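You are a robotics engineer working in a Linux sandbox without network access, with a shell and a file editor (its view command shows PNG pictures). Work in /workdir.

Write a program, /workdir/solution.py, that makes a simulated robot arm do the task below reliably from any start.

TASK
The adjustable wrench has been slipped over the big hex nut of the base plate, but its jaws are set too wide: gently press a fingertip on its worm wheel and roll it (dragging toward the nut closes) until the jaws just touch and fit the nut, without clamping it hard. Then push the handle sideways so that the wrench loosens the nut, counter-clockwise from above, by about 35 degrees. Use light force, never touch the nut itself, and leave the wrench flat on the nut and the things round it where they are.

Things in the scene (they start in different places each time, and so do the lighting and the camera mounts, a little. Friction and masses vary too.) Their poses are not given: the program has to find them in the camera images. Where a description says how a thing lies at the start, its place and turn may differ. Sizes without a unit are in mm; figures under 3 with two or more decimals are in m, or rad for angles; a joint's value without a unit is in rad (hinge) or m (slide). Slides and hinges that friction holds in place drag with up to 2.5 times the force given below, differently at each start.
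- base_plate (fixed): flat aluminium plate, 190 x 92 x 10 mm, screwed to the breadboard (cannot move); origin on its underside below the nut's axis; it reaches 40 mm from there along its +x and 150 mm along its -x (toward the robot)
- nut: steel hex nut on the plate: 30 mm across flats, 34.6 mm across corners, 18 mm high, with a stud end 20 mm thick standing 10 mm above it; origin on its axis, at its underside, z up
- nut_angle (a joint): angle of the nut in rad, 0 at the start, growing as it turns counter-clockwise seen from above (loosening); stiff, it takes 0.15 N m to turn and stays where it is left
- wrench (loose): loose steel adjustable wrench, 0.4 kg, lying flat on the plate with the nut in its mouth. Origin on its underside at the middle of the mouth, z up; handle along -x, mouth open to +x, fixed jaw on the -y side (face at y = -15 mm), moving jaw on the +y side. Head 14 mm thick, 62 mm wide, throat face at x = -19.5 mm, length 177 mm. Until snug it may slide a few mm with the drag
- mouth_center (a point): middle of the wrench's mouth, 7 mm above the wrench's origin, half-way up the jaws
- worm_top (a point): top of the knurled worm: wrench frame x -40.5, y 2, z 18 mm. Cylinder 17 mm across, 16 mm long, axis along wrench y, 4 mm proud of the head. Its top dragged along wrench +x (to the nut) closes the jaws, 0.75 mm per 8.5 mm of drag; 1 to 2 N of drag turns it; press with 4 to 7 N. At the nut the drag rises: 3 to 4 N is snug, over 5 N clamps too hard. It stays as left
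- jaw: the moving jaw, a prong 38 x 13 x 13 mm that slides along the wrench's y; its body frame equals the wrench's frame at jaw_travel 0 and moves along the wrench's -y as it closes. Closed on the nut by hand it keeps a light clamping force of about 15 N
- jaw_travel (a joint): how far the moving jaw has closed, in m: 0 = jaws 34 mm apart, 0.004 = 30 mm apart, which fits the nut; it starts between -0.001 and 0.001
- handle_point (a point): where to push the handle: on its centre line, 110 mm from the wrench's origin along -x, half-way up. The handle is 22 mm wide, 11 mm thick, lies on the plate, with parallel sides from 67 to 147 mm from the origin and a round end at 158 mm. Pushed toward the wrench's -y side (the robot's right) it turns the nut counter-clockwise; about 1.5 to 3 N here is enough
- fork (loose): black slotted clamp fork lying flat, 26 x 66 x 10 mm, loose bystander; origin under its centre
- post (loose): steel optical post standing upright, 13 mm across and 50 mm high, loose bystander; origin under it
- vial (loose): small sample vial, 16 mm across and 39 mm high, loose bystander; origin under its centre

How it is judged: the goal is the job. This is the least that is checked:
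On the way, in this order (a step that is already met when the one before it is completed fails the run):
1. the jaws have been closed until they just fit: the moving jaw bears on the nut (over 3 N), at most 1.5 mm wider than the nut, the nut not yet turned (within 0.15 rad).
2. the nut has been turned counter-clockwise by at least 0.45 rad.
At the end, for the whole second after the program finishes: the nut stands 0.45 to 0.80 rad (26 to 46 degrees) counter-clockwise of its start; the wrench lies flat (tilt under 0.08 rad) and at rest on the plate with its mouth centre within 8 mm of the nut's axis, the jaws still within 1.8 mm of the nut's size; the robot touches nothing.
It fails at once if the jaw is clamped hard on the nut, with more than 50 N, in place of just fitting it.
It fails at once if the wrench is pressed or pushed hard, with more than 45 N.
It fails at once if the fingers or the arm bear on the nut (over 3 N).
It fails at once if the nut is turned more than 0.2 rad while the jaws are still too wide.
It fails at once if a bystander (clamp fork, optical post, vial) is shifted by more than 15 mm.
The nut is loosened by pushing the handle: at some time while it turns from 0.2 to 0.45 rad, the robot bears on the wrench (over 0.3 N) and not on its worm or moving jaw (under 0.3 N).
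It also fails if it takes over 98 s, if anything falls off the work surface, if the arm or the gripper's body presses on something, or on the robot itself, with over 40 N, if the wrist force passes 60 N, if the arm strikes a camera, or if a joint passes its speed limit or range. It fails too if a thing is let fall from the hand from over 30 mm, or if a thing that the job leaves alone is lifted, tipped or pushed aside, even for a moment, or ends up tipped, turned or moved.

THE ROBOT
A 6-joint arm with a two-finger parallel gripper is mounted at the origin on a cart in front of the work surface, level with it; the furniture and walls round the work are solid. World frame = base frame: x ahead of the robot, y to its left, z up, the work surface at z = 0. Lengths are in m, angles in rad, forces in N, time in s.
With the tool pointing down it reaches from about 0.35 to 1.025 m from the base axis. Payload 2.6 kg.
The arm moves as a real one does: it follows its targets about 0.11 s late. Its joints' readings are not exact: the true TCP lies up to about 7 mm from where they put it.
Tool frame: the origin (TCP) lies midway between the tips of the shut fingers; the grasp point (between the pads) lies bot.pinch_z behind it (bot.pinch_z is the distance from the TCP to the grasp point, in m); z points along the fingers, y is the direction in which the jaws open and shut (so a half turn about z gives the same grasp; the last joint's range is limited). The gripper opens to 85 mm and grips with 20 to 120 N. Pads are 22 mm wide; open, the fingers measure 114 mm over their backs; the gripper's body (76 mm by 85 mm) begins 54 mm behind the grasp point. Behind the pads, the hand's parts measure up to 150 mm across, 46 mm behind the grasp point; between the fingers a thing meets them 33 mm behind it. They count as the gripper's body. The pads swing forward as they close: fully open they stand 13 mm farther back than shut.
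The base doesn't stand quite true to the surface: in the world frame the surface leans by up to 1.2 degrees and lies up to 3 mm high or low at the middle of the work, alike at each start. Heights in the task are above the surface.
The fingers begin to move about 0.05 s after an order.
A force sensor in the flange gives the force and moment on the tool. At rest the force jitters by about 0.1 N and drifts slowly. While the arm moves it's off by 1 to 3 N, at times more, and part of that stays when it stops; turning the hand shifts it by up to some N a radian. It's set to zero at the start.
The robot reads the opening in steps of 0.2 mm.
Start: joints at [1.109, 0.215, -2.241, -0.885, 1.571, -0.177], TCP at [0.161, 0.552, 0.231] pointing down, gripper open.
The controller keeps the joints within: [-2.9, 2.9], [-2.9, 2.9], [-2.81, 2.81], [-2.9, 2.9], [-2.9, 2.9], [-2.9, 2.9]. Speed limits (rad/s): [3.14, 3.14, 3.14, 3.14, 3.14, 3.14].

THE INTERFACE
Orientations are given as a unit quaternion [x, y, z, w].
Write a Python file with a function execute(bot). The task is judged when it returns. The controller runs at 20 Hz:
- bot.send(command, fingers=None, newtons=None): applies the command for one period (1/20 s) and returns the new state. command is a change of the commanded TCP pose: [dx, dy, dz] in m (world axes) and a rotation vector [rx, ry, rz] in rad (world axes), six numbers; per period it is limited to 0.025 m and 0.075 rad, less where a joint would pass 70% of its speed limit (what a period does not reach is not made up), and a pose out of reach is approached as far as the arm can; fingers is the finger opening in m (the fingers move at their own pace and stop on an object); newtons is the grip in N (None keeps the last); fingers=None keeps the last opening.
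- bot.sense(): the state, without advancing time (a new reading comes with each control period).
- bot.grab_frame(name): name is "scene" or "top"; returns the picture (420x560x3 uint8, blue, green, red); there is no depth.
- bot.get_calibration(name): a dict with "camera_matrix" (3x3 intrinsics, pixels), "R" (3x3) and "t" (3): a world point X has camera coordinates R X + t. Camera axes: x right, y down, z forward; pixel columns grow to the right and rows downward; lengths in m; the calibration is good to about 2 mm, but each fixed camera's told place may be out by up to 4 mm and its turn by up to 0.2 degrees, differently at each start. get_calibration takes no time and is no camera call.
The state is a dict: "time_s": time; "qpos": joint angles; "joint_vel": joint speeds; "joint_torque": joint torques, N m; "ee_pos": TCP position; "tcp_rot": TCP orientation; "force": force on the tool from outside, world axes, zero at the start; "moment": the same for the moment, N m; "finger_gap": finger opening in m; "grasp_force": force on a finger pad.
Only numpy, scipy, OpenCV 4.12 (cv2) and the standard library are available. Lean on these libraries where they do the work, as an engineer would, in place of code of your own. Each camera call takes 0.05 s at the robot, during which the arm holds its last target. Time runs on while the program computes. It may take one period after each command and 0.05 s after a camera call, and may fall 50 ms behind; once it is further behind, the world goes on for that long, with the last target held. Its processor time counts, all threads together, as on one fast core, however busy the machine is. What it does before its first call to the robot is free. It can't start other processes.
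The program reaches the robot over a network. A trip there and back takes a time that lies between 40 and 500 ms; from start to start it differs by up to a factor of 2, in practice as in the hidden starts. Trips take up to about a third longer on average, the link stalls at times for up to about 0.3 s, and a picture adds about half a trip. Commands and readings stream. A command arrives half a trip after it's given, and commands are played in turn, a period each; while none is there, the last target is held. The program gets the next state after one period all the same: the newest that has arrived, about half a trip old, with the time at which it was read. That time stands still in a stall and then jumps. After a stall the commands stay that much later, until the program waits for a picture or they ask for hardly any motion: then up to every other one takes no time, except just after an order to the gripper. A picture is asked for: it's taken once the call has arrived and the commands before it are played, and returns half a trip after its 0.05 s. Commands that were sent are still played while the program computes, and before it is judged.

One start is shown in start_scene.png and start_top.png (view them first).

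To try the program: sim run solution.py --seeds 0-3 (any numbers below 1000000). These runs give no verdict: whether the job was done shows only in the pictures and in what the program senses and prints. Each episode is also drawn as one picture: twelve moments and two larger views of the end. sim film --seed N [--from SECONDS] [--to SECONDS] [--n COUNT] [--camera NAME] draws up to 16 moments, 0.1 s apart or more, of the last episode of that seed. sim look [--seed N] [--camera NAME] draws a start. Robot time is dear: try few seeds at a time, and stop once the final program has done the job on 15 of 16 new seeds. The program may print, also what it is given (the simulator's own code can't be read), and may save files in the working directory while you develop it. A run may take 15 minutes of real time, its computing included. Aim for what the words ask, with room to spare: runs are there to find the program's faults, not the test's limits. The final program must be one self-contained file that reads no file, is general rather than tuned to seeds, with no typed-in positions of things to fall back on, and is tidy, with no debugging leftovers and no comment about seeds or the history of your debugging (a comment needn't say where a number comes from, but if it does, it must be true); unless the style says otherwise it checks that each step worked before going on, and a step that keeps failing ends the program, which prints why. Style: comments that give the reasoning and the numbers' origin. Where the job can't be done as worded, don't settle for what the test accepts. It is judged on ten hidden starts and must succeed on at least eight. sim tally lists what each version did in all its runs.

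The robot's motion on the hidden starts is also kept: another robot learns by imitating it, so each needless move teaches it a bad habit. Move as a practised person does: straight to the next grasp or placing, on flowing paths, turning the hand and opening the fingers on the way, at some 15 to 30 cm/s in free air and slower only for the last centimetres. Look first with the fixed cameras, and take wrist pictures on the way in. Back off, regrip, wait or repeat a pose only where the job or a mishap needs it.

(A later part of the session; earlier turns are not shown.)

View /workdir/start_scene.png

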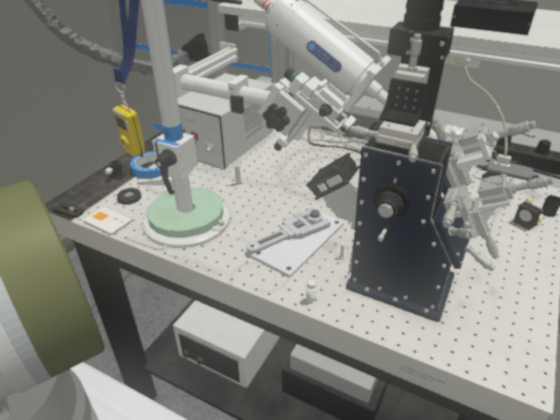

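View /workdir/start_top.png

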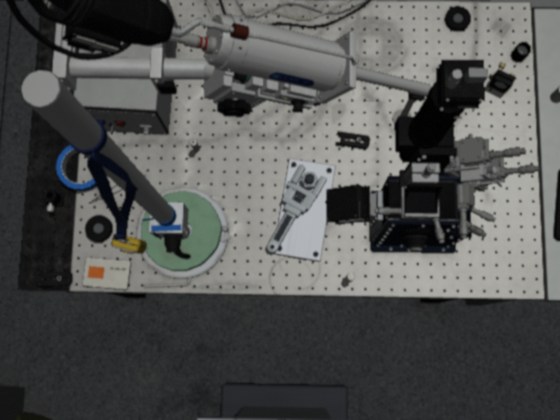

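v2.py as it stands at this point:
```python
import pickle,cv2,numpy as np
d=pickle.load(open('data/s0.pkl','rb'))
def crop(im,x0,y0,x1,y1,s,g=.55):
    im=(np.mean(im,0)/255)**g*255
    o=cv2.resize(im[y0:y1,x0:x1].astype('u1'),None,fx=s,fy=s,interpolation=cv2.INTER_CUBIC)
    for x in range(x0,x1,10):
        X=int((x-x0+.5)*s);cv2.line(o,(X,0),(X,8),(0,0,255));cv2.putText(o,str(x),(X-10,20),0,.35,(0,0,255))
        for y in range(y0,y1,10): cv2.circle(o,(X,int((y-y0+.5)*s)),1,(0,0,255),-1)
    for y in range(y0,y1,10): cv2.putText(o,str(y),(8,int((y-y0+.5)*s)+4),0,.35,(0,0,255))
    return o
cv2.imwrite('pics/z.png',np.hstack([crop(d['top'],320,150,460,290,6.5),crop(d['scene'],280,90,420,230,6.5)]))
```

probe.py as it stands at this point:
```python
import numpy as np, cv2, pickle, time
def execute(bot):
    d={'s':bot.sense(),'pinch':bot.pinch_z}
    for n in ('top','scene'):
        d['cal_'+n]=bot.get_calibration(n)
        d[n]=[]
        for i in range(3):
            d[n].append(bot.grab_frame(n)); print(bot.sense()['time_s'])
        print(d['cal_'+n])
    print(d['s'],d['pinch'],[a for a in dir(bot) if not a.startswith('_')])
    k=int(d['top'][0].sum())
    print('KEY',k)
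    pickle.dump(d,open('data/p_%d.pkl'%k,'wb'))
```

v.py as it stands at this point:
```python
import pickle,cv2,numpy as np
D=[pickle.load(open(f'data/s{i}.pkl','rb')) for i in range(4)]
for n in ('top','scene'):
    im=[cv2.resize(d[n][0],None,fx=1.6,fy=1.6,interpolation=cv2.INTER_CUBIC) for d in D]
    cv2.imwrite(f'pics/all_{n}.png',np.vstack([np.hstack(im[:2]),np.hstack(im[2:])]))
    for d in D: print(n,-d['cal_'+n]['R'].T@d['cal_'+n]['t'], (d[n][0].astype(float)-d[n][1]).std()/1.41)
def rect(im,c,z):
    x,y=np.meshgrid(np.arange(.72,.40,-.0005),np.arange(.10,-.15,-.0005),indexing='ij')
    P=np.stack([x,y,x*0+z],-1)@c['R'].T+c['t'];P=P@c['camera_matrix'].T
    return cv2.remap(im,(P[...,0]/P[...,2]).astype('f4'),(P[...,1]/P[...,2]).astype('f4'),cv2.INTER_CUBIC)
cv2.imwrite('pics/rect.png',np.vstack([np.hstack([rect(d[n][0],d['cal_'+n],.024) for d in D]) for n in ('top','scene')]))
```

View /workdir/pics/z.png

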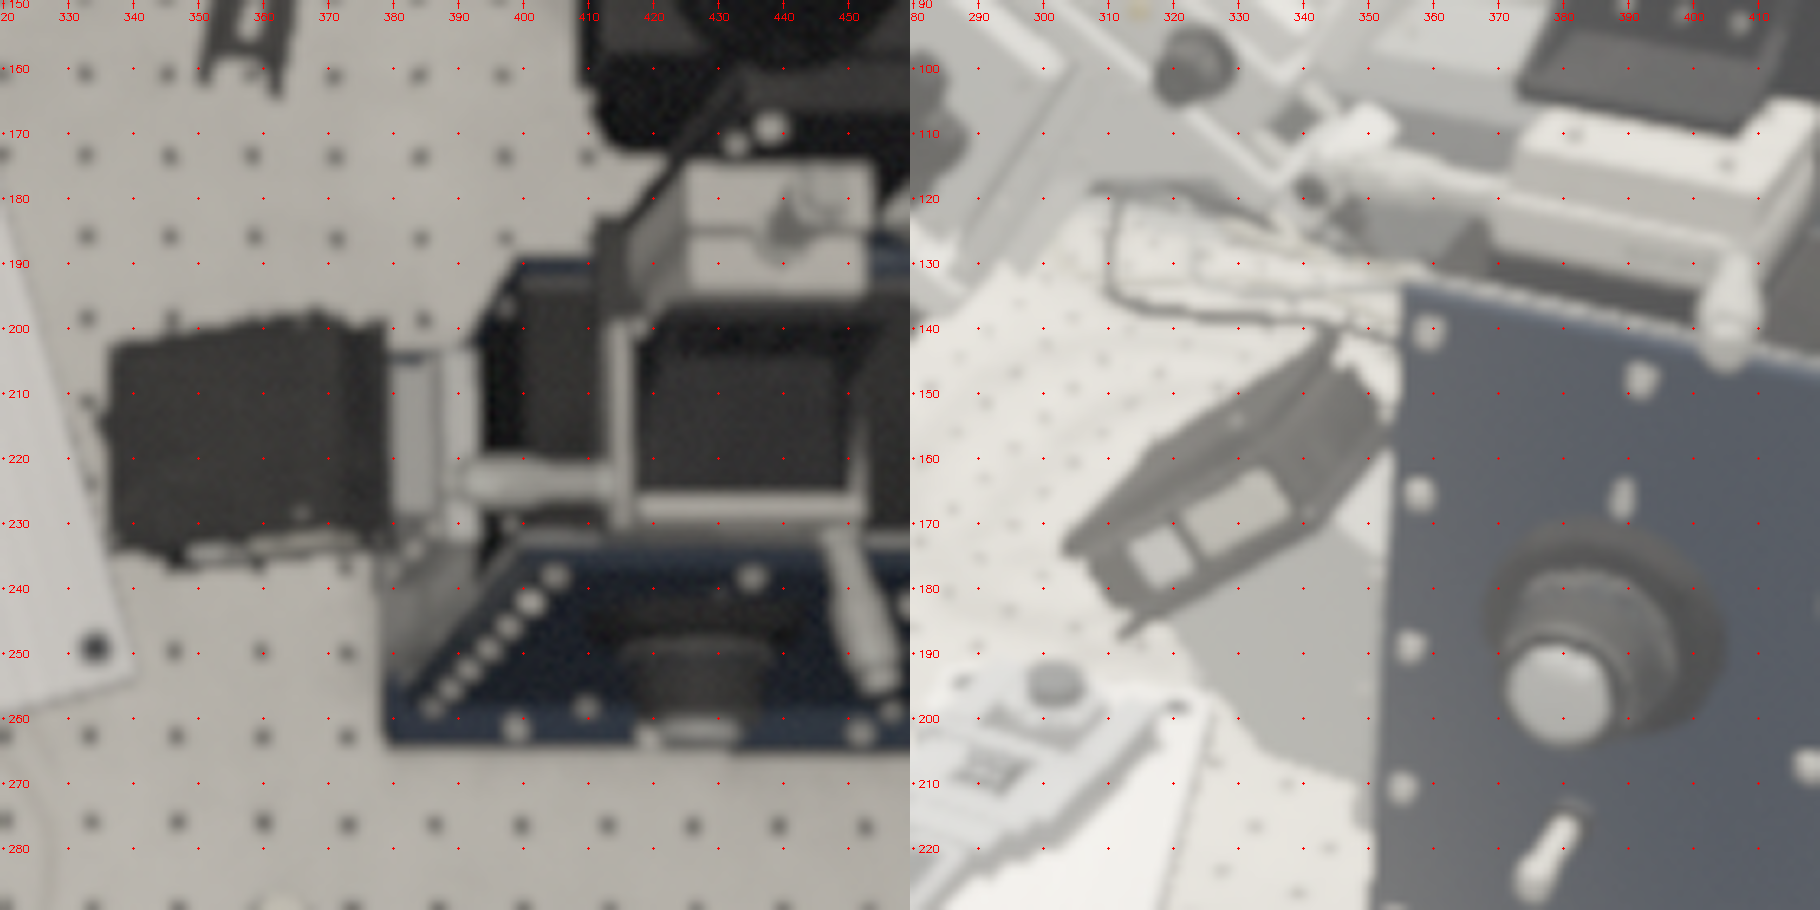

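```bash
cd /workdir; cat > tri.py <<'E'
import pickle,cv2,numpy as np
d=pickle.load(open('data/s0.pkl','rb'))
def ray(n,p):
    c=d['cal_'+n];v=c['R'].T@np.linalg.solve(c['camera_matrix'],[*p,1]);return -c['R'].T@c['t'],v/np.linalg.norm(v)
def tri(name,a,b):
    o,u=ray('top',a);p,v=ray('scene',b);s=np.linalg.lstsq(np.c_[u,-v],p-o,rcond=None)[0]
    A,B=o+s[0]*u,p+s[1]*v;print(name,((A+B)/2).round(3),np.linalg.norm(A-B).round(4))
k=1/1.6
tri('box far left',(336,203),(303,174))
tri('box near left',(336,234),(307,176))
tri('box near left low',(337,234),(312,187))
tri('box far top',(368,198),(345,140))
tri('box near top',(372,231),(347,146))
tri('tower top near left',(398,232),(356,133))
tri('micrometer',(390,224),(348,116))
tri('pole base',(300*k,392*k),(297*k,320*k))
tri('pole clamp',(279*k,372*k),(268*k,200*k))
tri('lever tip',(313*k,435*k),(272*k,292*k))
tri('yellow top',(208*k,412*k),(195*k,158*k))
tri('yellow bot',(232*k,420*k),(215*k,232*k))
tri('knob',(385*k,193*k),(440*k,173*k))
tri('knob2',(490*k,190*k),(517*k,160*k))
tri('label',(482*k,147*k),(514*k,73*k))
tri('red',(340*k,89*k),(428*k,0*k))
tri('stud',(477*k,292*k),(302,194))
o,u=ray('top',(98*k,165*k))
for z in (.5,.6,.65,.7,.75): print(o+u*(z-o[2])/u[2])
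E
python3 tri.py; sim film --seed 0 --n 2; sim look --seed 5 --camera x; ls pics
```

```text
box far left [ 0.55  -0.06   0.139] 0.0284
box near left [ 0.502 -0.072  0.161] 0.0063
box near left low [ 0.507 -0.077  0.138] 0.01
box far top [ 0.551 -0.118  0.216] 0.0018
box near top [ 0.499 -0.131  0.232] 0.0223
tower top near left [ 0.488 -0.157  0.267] 0.0029
micrometer [ 0.496 -0.141  0.286] 0.0011
pole base [0.498 0.198 0.029] 0.0024
pole clamp [0.493 0.199 0.201] 0.007
lever tip [0.439 0.171 0.115] 0.0022
yellow top [0.447 0.255 0.259] 0.001
yellow bot [0.448 0.25  0.169] 0.0037
knob [0.695 0.093 0.171] 0.0006
knob2 [ 0.686 -0.018  0.213] 0.0019
label [ 0.696 -0.007  0.311] 0.0018
red [0.73  0.123 0.37 ] 0.0042
stud [ 0.619 -0.009  0.033] 0.0009
[0.60909388 0.29843904 0.5       ]
[0.57388012 0.26650411 0.6       ]
[0.55627323 0.25053665 0.65      ]
[0.53866635 0.23456919 0.7       ]
[0.52105947 0.21860172 0.75      ]
picture: /workdir/pics/part_0_0.png
all_scene.png
all_top.png
part_0_0.png
rect.png
z.png
refused: cameras: scene, top
```

View /workdir/pics/part_0_0.png

```bash
cd /workdir; for s in $(seq 4 27); do sim look --seed $s --camera top; done | tail -2; python3 -c "
import cv2,glob
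for f in glob.glob('pics/*look*')[:2]: print(f,cv2.imread(f).shape)"; ls pics; sim tally
```

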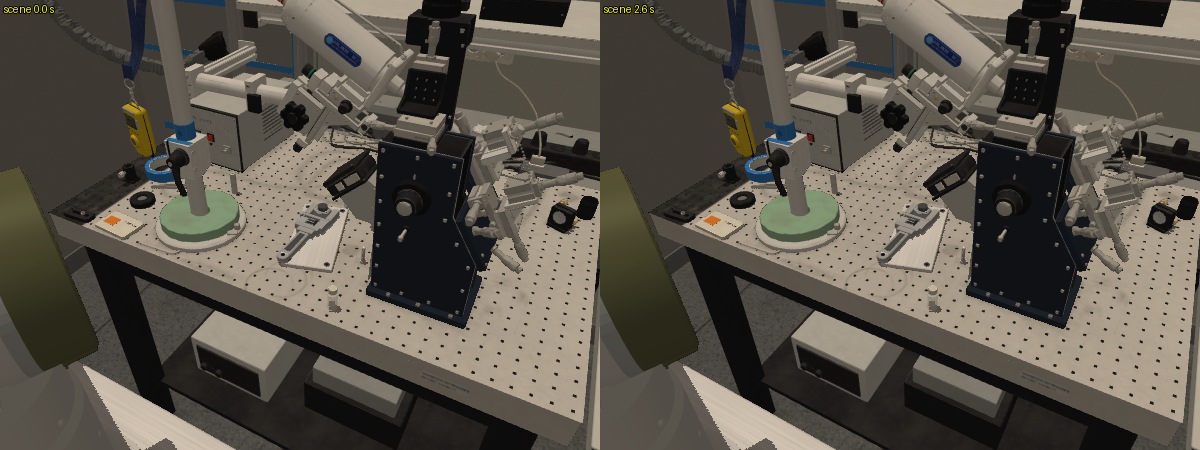

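```text
picture: /workdir/pics/look_24.png
picture: /workdir/pics/look_25.png
pics/look_22.png (420, 560, 3)
pics/look_18.png (420, 560, 3)
all_scene.png
all_top.png
look_10.png
look_11.png
look_12.png
look_13.png
look_14.png
look_15.png
look_16.png
look_17.png
look_18.png
look_19.png
look_2.png
look_20.png
look_21.png
look_22.png
look_23.png
look_24.png
look_25.png
look_3.png
look_4.png
look_5.png
look_6.png
look_7.png
look_8.png
look_9.png
part_0_0.png
rect.png
z.png
version 1, probe.py: 4 runs, on seeds 0-3; peak wrist force 0 N, highest fall 0 mm, largest shift of a thing to be left alone 0 mm
The program as it stands hasn't run.
```

```bash
cd /workdir; python3 -c "
import cv2,numpy as np
I=[cv2.resize(cv2.imread(f'pics/look_{i}.png')[120:310,210:380],None,fx=1.8,fy=1.8,interpolation=cv2.INTER_CUBIC) for i in range(2,26)]
for i,m in enumerate(I): cv2.putText(m,str(i+4),(5,20),0,.7,(0,0,255),2)
cv2.imwrite('pics/z.png',np.vstack([np.hstack(I[i:i+6]) for i in range(0,24,6)]))"
```

View /workdir/pics/z.png

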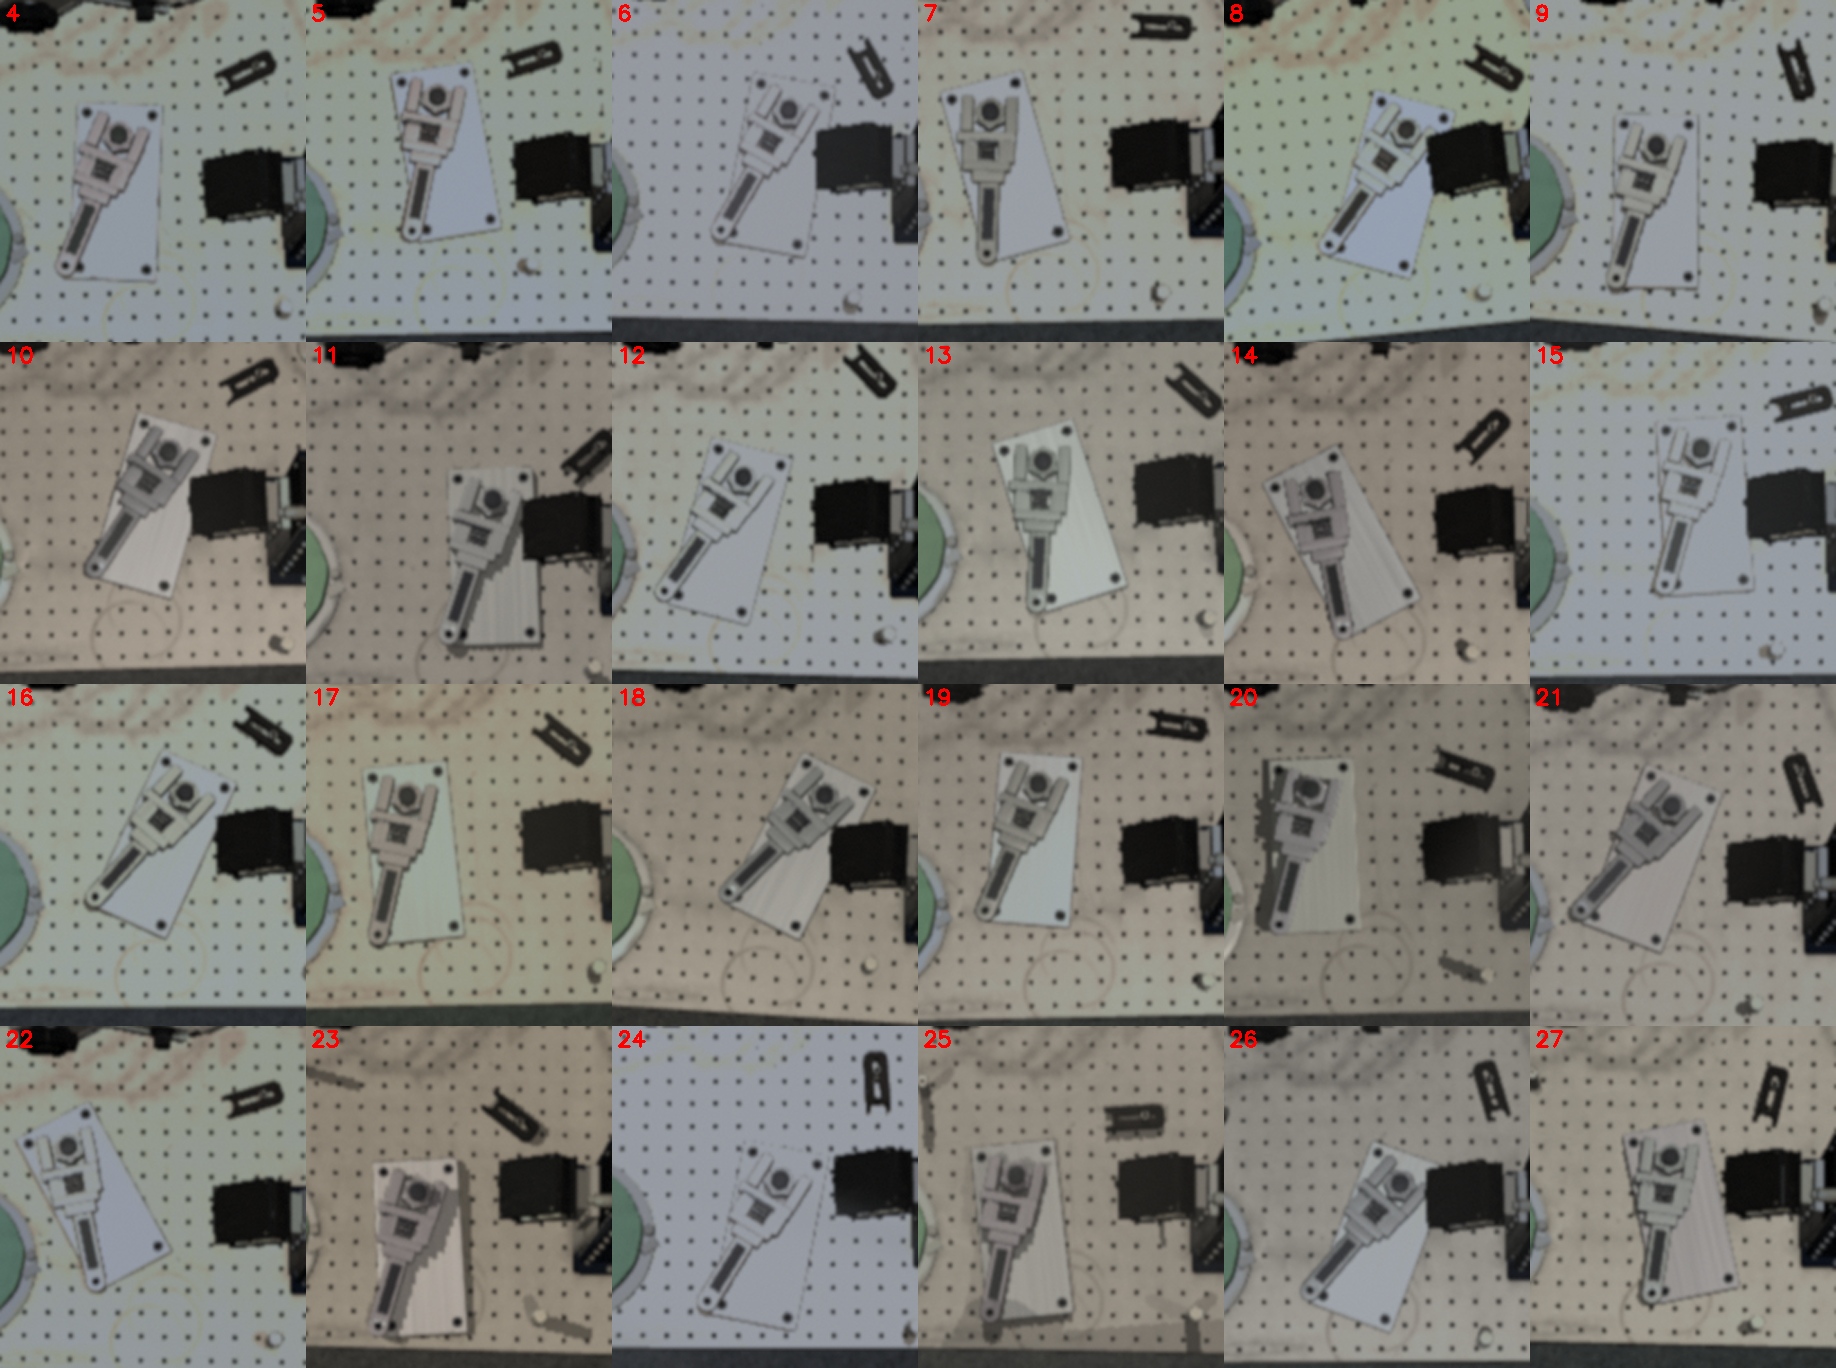

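```bash
cd /workdir; rm pics/look_*; cat > probe.py <<'E'
import numpy as np, pickle
def execute(bot):
    d={'s':bot.sense()}
    for n in ('top','scene'):
        d['cal_'+n]=bot.get_calibration(n)
        d[n]=[bot.grab_frame(n)]
    k=int(d['top'][0].sum())
    print('KEY',k)
    pickle.dump(d,open('data/p_%d.pkl'%k,'wb'))
E
cat > run.sh <<'E'
#!/bin/bash
# run.sh prog seeds prefix
sim run $1 --seeds $2 > last.txt
awk '/^seed/{s=$2;sub(":","",s)} /KEY/{print "mv data/p_"$2".pkl data/'$3'"s".pkl"}' last.txt | sh
grep -v KEY last.txt
E
chmod +x run.sh; ./run.sh probe.py 4-27 s | tail -3; python3 -c "
import cv2,numpy as np,pickle
I=[cv2.resize(pickle.load(open(f'data/s{i}.pkl','rb'))['scene'][0][160:290,205:355],None,fx=2.1,fy=2.1,interpolation=cv2.INTER_CUBIC) for i in range(4,28)]
for i,m in enumerate(I): cv2.putText(m,str(i+4),(5,20),0,.7,(0,0,255),2)
cv2.imwrite('pics/z.png',np.vstack([np.hstack(I[i:i+6]) for i in range(0,24,6)]))"
```

View /workdir/pics/z.png

```text
  peaks (forces smoothed over 0.04 s; joint_speed as a share of its limit): {'wrist_N': 0.39, 'joint_speed': 0.0}
  printed:
24 run
```

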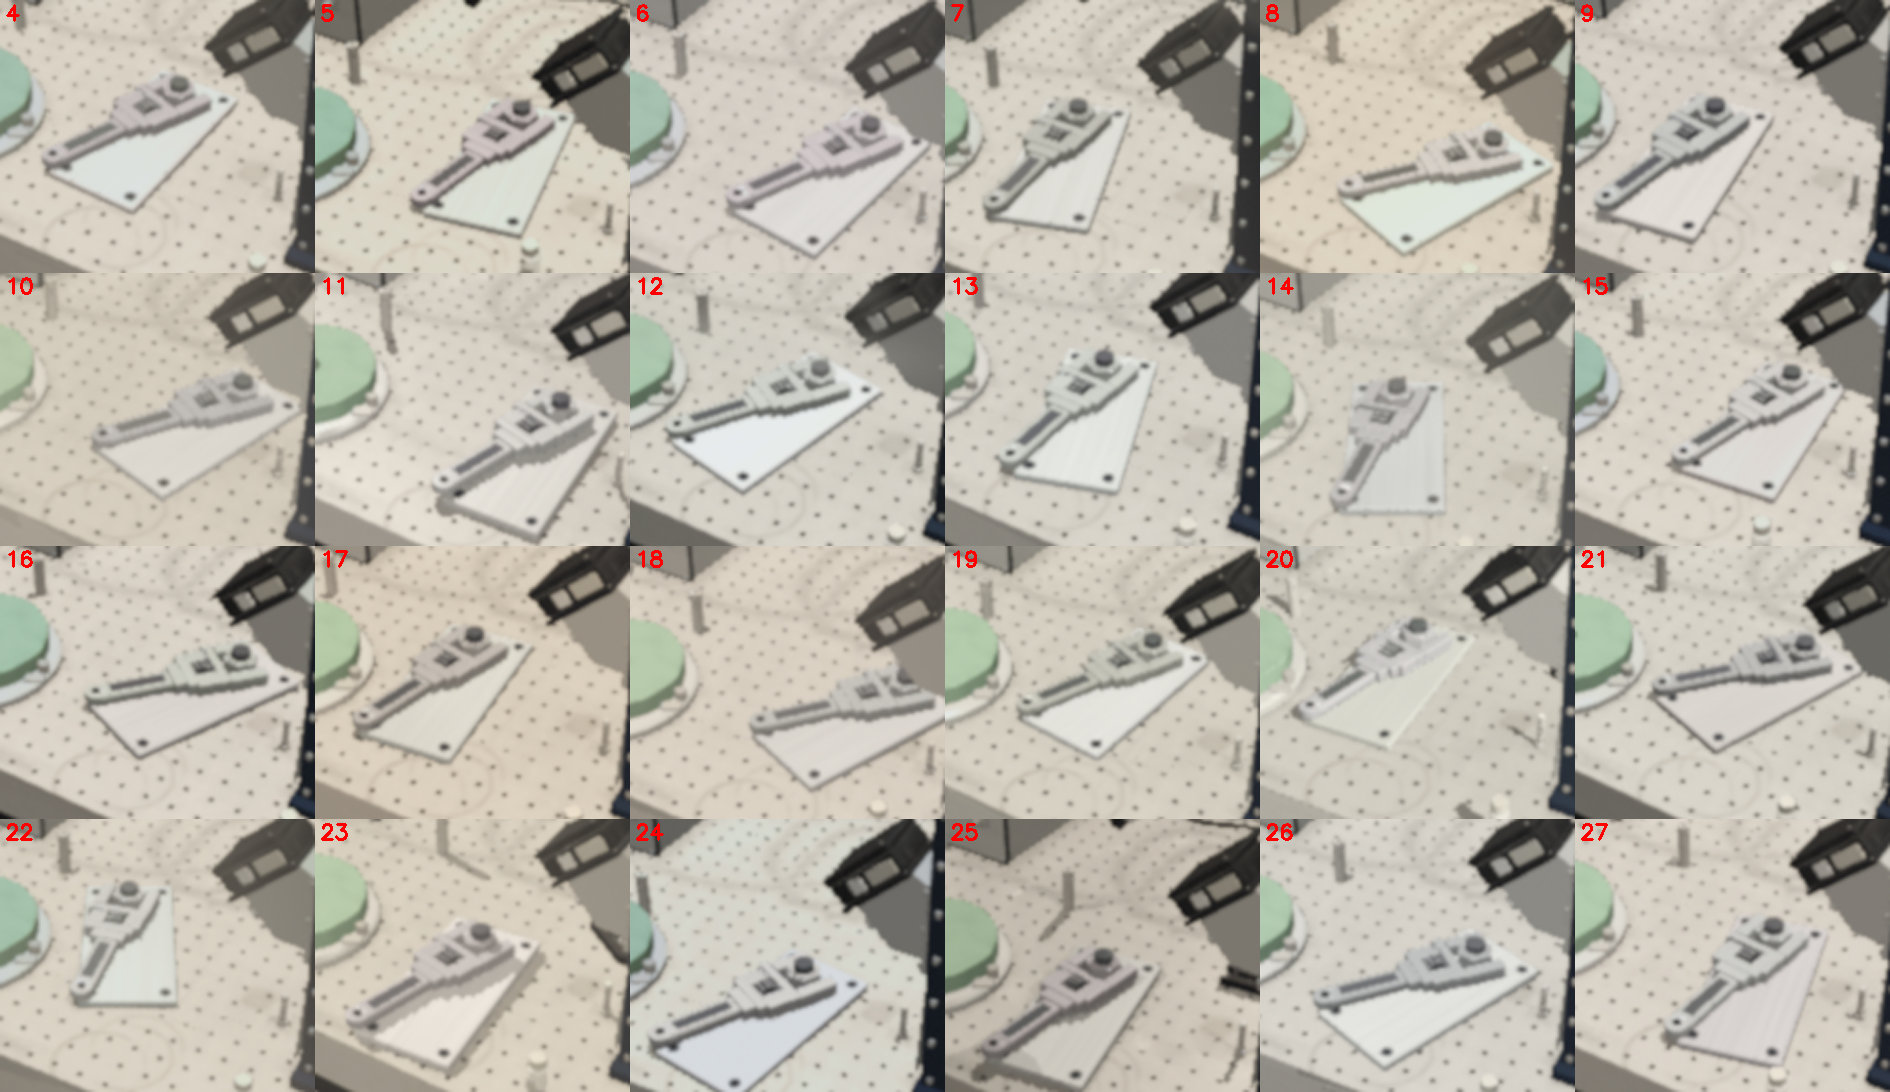

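```bash
cd /workdir; cat > v3.py <<'E'
import pickle,cv2,numpy as np,time
from scipy.optimize import least_squares
from scipy.special import ndtr
from scipy.ndimage import map_coordinates
def proj(c,P):
    p=(P@c['R'].T+c['t'])@c['camera_matrix'].T;return p[...,:2]/p[...,2:]
def samp(g,c,P,o=1):
    p=proj(c,P);return map_coordinates(g,[p[...,1],p[...,0]],order=o,mode='nearest')
def marks(x,y):
    box=lambda cx,cy,a,b:np.maximum(abs(x-cx)-a,abs(y-cy)-b)
    return np.minimum.reduce([np.hypot(x,y)-10,box(-40.5,2,9,10),box(-106,0,28,6),np.hypot(x+147,y)-4])
def coarse(g,c):
    xs,ys=np.arange(.33,.85,.002),np.arange(-.25,.27,.002)
    X,Y=np.meshgrid(xs,ys,indexing='ij');m=samp(g,c,np.stack([X,Y,X*0+.025],-1)).astype('f4')
    u,v=np.meshgrid(np.arange(-46,47)*2.,np.arange(-46,47)*2.,indexing='ij');best=(-1,)
    for a in np.radians(np.arange(-70,41,3)):
        d=marks(u*np.cos(a)+v*np.sin(a)-70,-u*np.sin(a)+v*np.cos(a))
        r=np.nan_to_num(cv2.matchTemplate(m,ndtr(d/2).astype('f4'),cv2.TM_CCOEFF_NORMED,mask=(d<6).astype('f4')),posinf=0)
        _,s,_,(j,i)=cv2.minMaxLoc(r)
        if s>best[0]:best=(s,xs[i+46]+.07*np.cos(a),ys[j+46]+.07*np.sin(a),a)
    return best
def W(p,x,y,z):
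    c,s=np.cos(p[2]),np.sin(p[2]);return np.stack([p[0]+(c*x-s*y)/1e3,p[1]+(s*x+c*y)/1e3,.01+z/1e3+0*x],-1)
if __name__=='__main__':
  A=[];B=[];PP=[]
  for i in range(28):
    d=pickle.load(open(f'data/s{i}.pkl','rb'));g=d['top'][0].mean(2);c=d['cal_top'];t=time.process_time();b=coarse(g,c);t=time.process_time()-t
    x,y=np.meshgrid(np.arange(-160,-22.),np.arange(-20,21.));m=marks(x,y);k=m<4;x,y,m=x[k],y[k],ndtr(m[k]/2);z=np.where(x>-70,15,11)
    def res(p):
        v=samp(g,c,W(p,x,y,z));M=np.c_[m*(x>-70),x>-70,m*(x<=-70),x<=-70];return v-M@np.linalg.lstsq(M,v,rcond=None)[0]
    p=least_squares(res,b[1:],x_scale=[.001,.001,.01]).x;PP.append(p)
    print(i,np.round(b,3),p.round(4),round(t,2))
    x,y=np.meshgrid(np.arange(-170,40,.125),np.arange(45,-45,-.125));v=samp(g,c,W(p,x,y,np.where(x>-70,14,11)),3);A.append(v/v.mean())
  np.save('data/poses.npy',PP)
  a=np.mean(A,0);a=a+1.5*(a-cv2.GaussianBlur(a,(0,0),14));o=cv2.cvtColor(np.clip(a*170,0,255).astype('u1'),8)
  for X in range(-170,40,10):
    cv2.putText(o,str(X),((X+170)*8-12,12),0,.4,(0,0,255))
    for Y in range(-40,41,10):cv2.circle(o,((X+170)*8,(45-Y)*8),2,(0,0,255),-1)
  cv2.imwrite('pics/z.png',o)
E
python3 v3.py
```

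View /workdir/pics/z.png

```text
0 [ 0.901  0.62  -0.007 -0.017] [ 0.6195 -0.0083 -0.0313] 0.35
1 [ 0.867  0.6   -0.015 -0.07 ] [ 0.599  -0.0166 -0.0931] 0.33
2 [ 0.821  0.576  0.045 -0.07 ] [ 0.5751  0.0437 -0.0859] 0.33
3 [ 0.901  0.639 -0.032 -0.384] [ 0.6392 -0.0333 -0.3925] 0.35
4 [ 0.885  0.601  0.006 -0.436] [ 0.6016  0.008  -0.4224] 0.33
5 [ 0.864  0.633  0.004 -0.175] [ 0.6311  0.0018 -0.2082] 0.35
6 [ 0.917  0.604 -0.049 -0.489] [ 0.6031 -0.0496 -0.4986] 0.34
7 [ 0.913  0.6    0.047 -0.017] [ 0.5992  0.0455 -0.0316] 0.34
8 [ 0.918  0.59  -0.061 -0.698] [ 0.5893 -0.0619 -0.706 ] 0.33
9 [ 0.892  0.576  0.028 -0.227] [ 0.5769  0.0296 -0.2113] 0.34
10 [ 0.861  0.61  -0.057 -0.593] [ 0.6082 -0.0579 -0.6112] 0.33
11 [ 0.821  0.574 -0.051 -0.332] [ 0.5755 -0.048  -0.303 ] 0.35
12 [ 0.887  0.586 -0.001 -0.593] [ 5.863e-01 -4.000e-04 -5.874e-01] 0.33
13 [ 0.896  0.586  0.019 -0.07 ] [ 0.5859  0.0182 -0.074 ] 0.35
14 [0.877 0.585 0.053 0.192] [0.5843 0.0518 0.1899] 0.34
15 [ 0.888  0.613 -0.029 -0.279] [ 0.6131 -0.0289 -0.2751] 0.35
16 [ 0.887  0.606 -0.049 -0.698] [ 0.6042 -0.0501 -0.7302] 0.33
17 [ 0.901  0.594  0.04  -0.227] [ 0.5931  0.0392 -0.2344] 0.33
18 [ 0.903  0.618 -0.063 -0.698] [ 0.6156 -0.0645 -0.7334] 0.35
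19 [ 0.888  0.631  0.018 -0.384] [ 0.6296  0.0147 -0.4269] 0.35
20 [ 0.788  0.616  0.034 -0.227] [ 0.6147  0.0309 -0.2618] 0.34
21 [ 0.848  0.62  -0.013 -0.698] [ 0.6201 -0.0141 -0.7029] 0.35
22 [0.885 0.618 0.079 0.244] [0.6177 0.0762 0.215 ] 0.33
23 [ 0.841  0.545  0.003 -0.279] [ 0.5444  0.0049 -0.2649] 0.35
24 [ 0.913  0.55  -0.016 -0.541] [ 0.549  -0.0167 -0.5499] 0.33
25 [ 0.821  0.559  0.026 -0.175] [ 0.558   0.0272 -0.1682] 0.37
26 [ 0.918  0.562 -0.045 -0.698] [ 0.5606 -0.0463 -0.7216] 0.36
27 [ 0.869  0.581 -0.021 -0.122] [ 0.5805 -0.0214 -0.1199] 0.36
```

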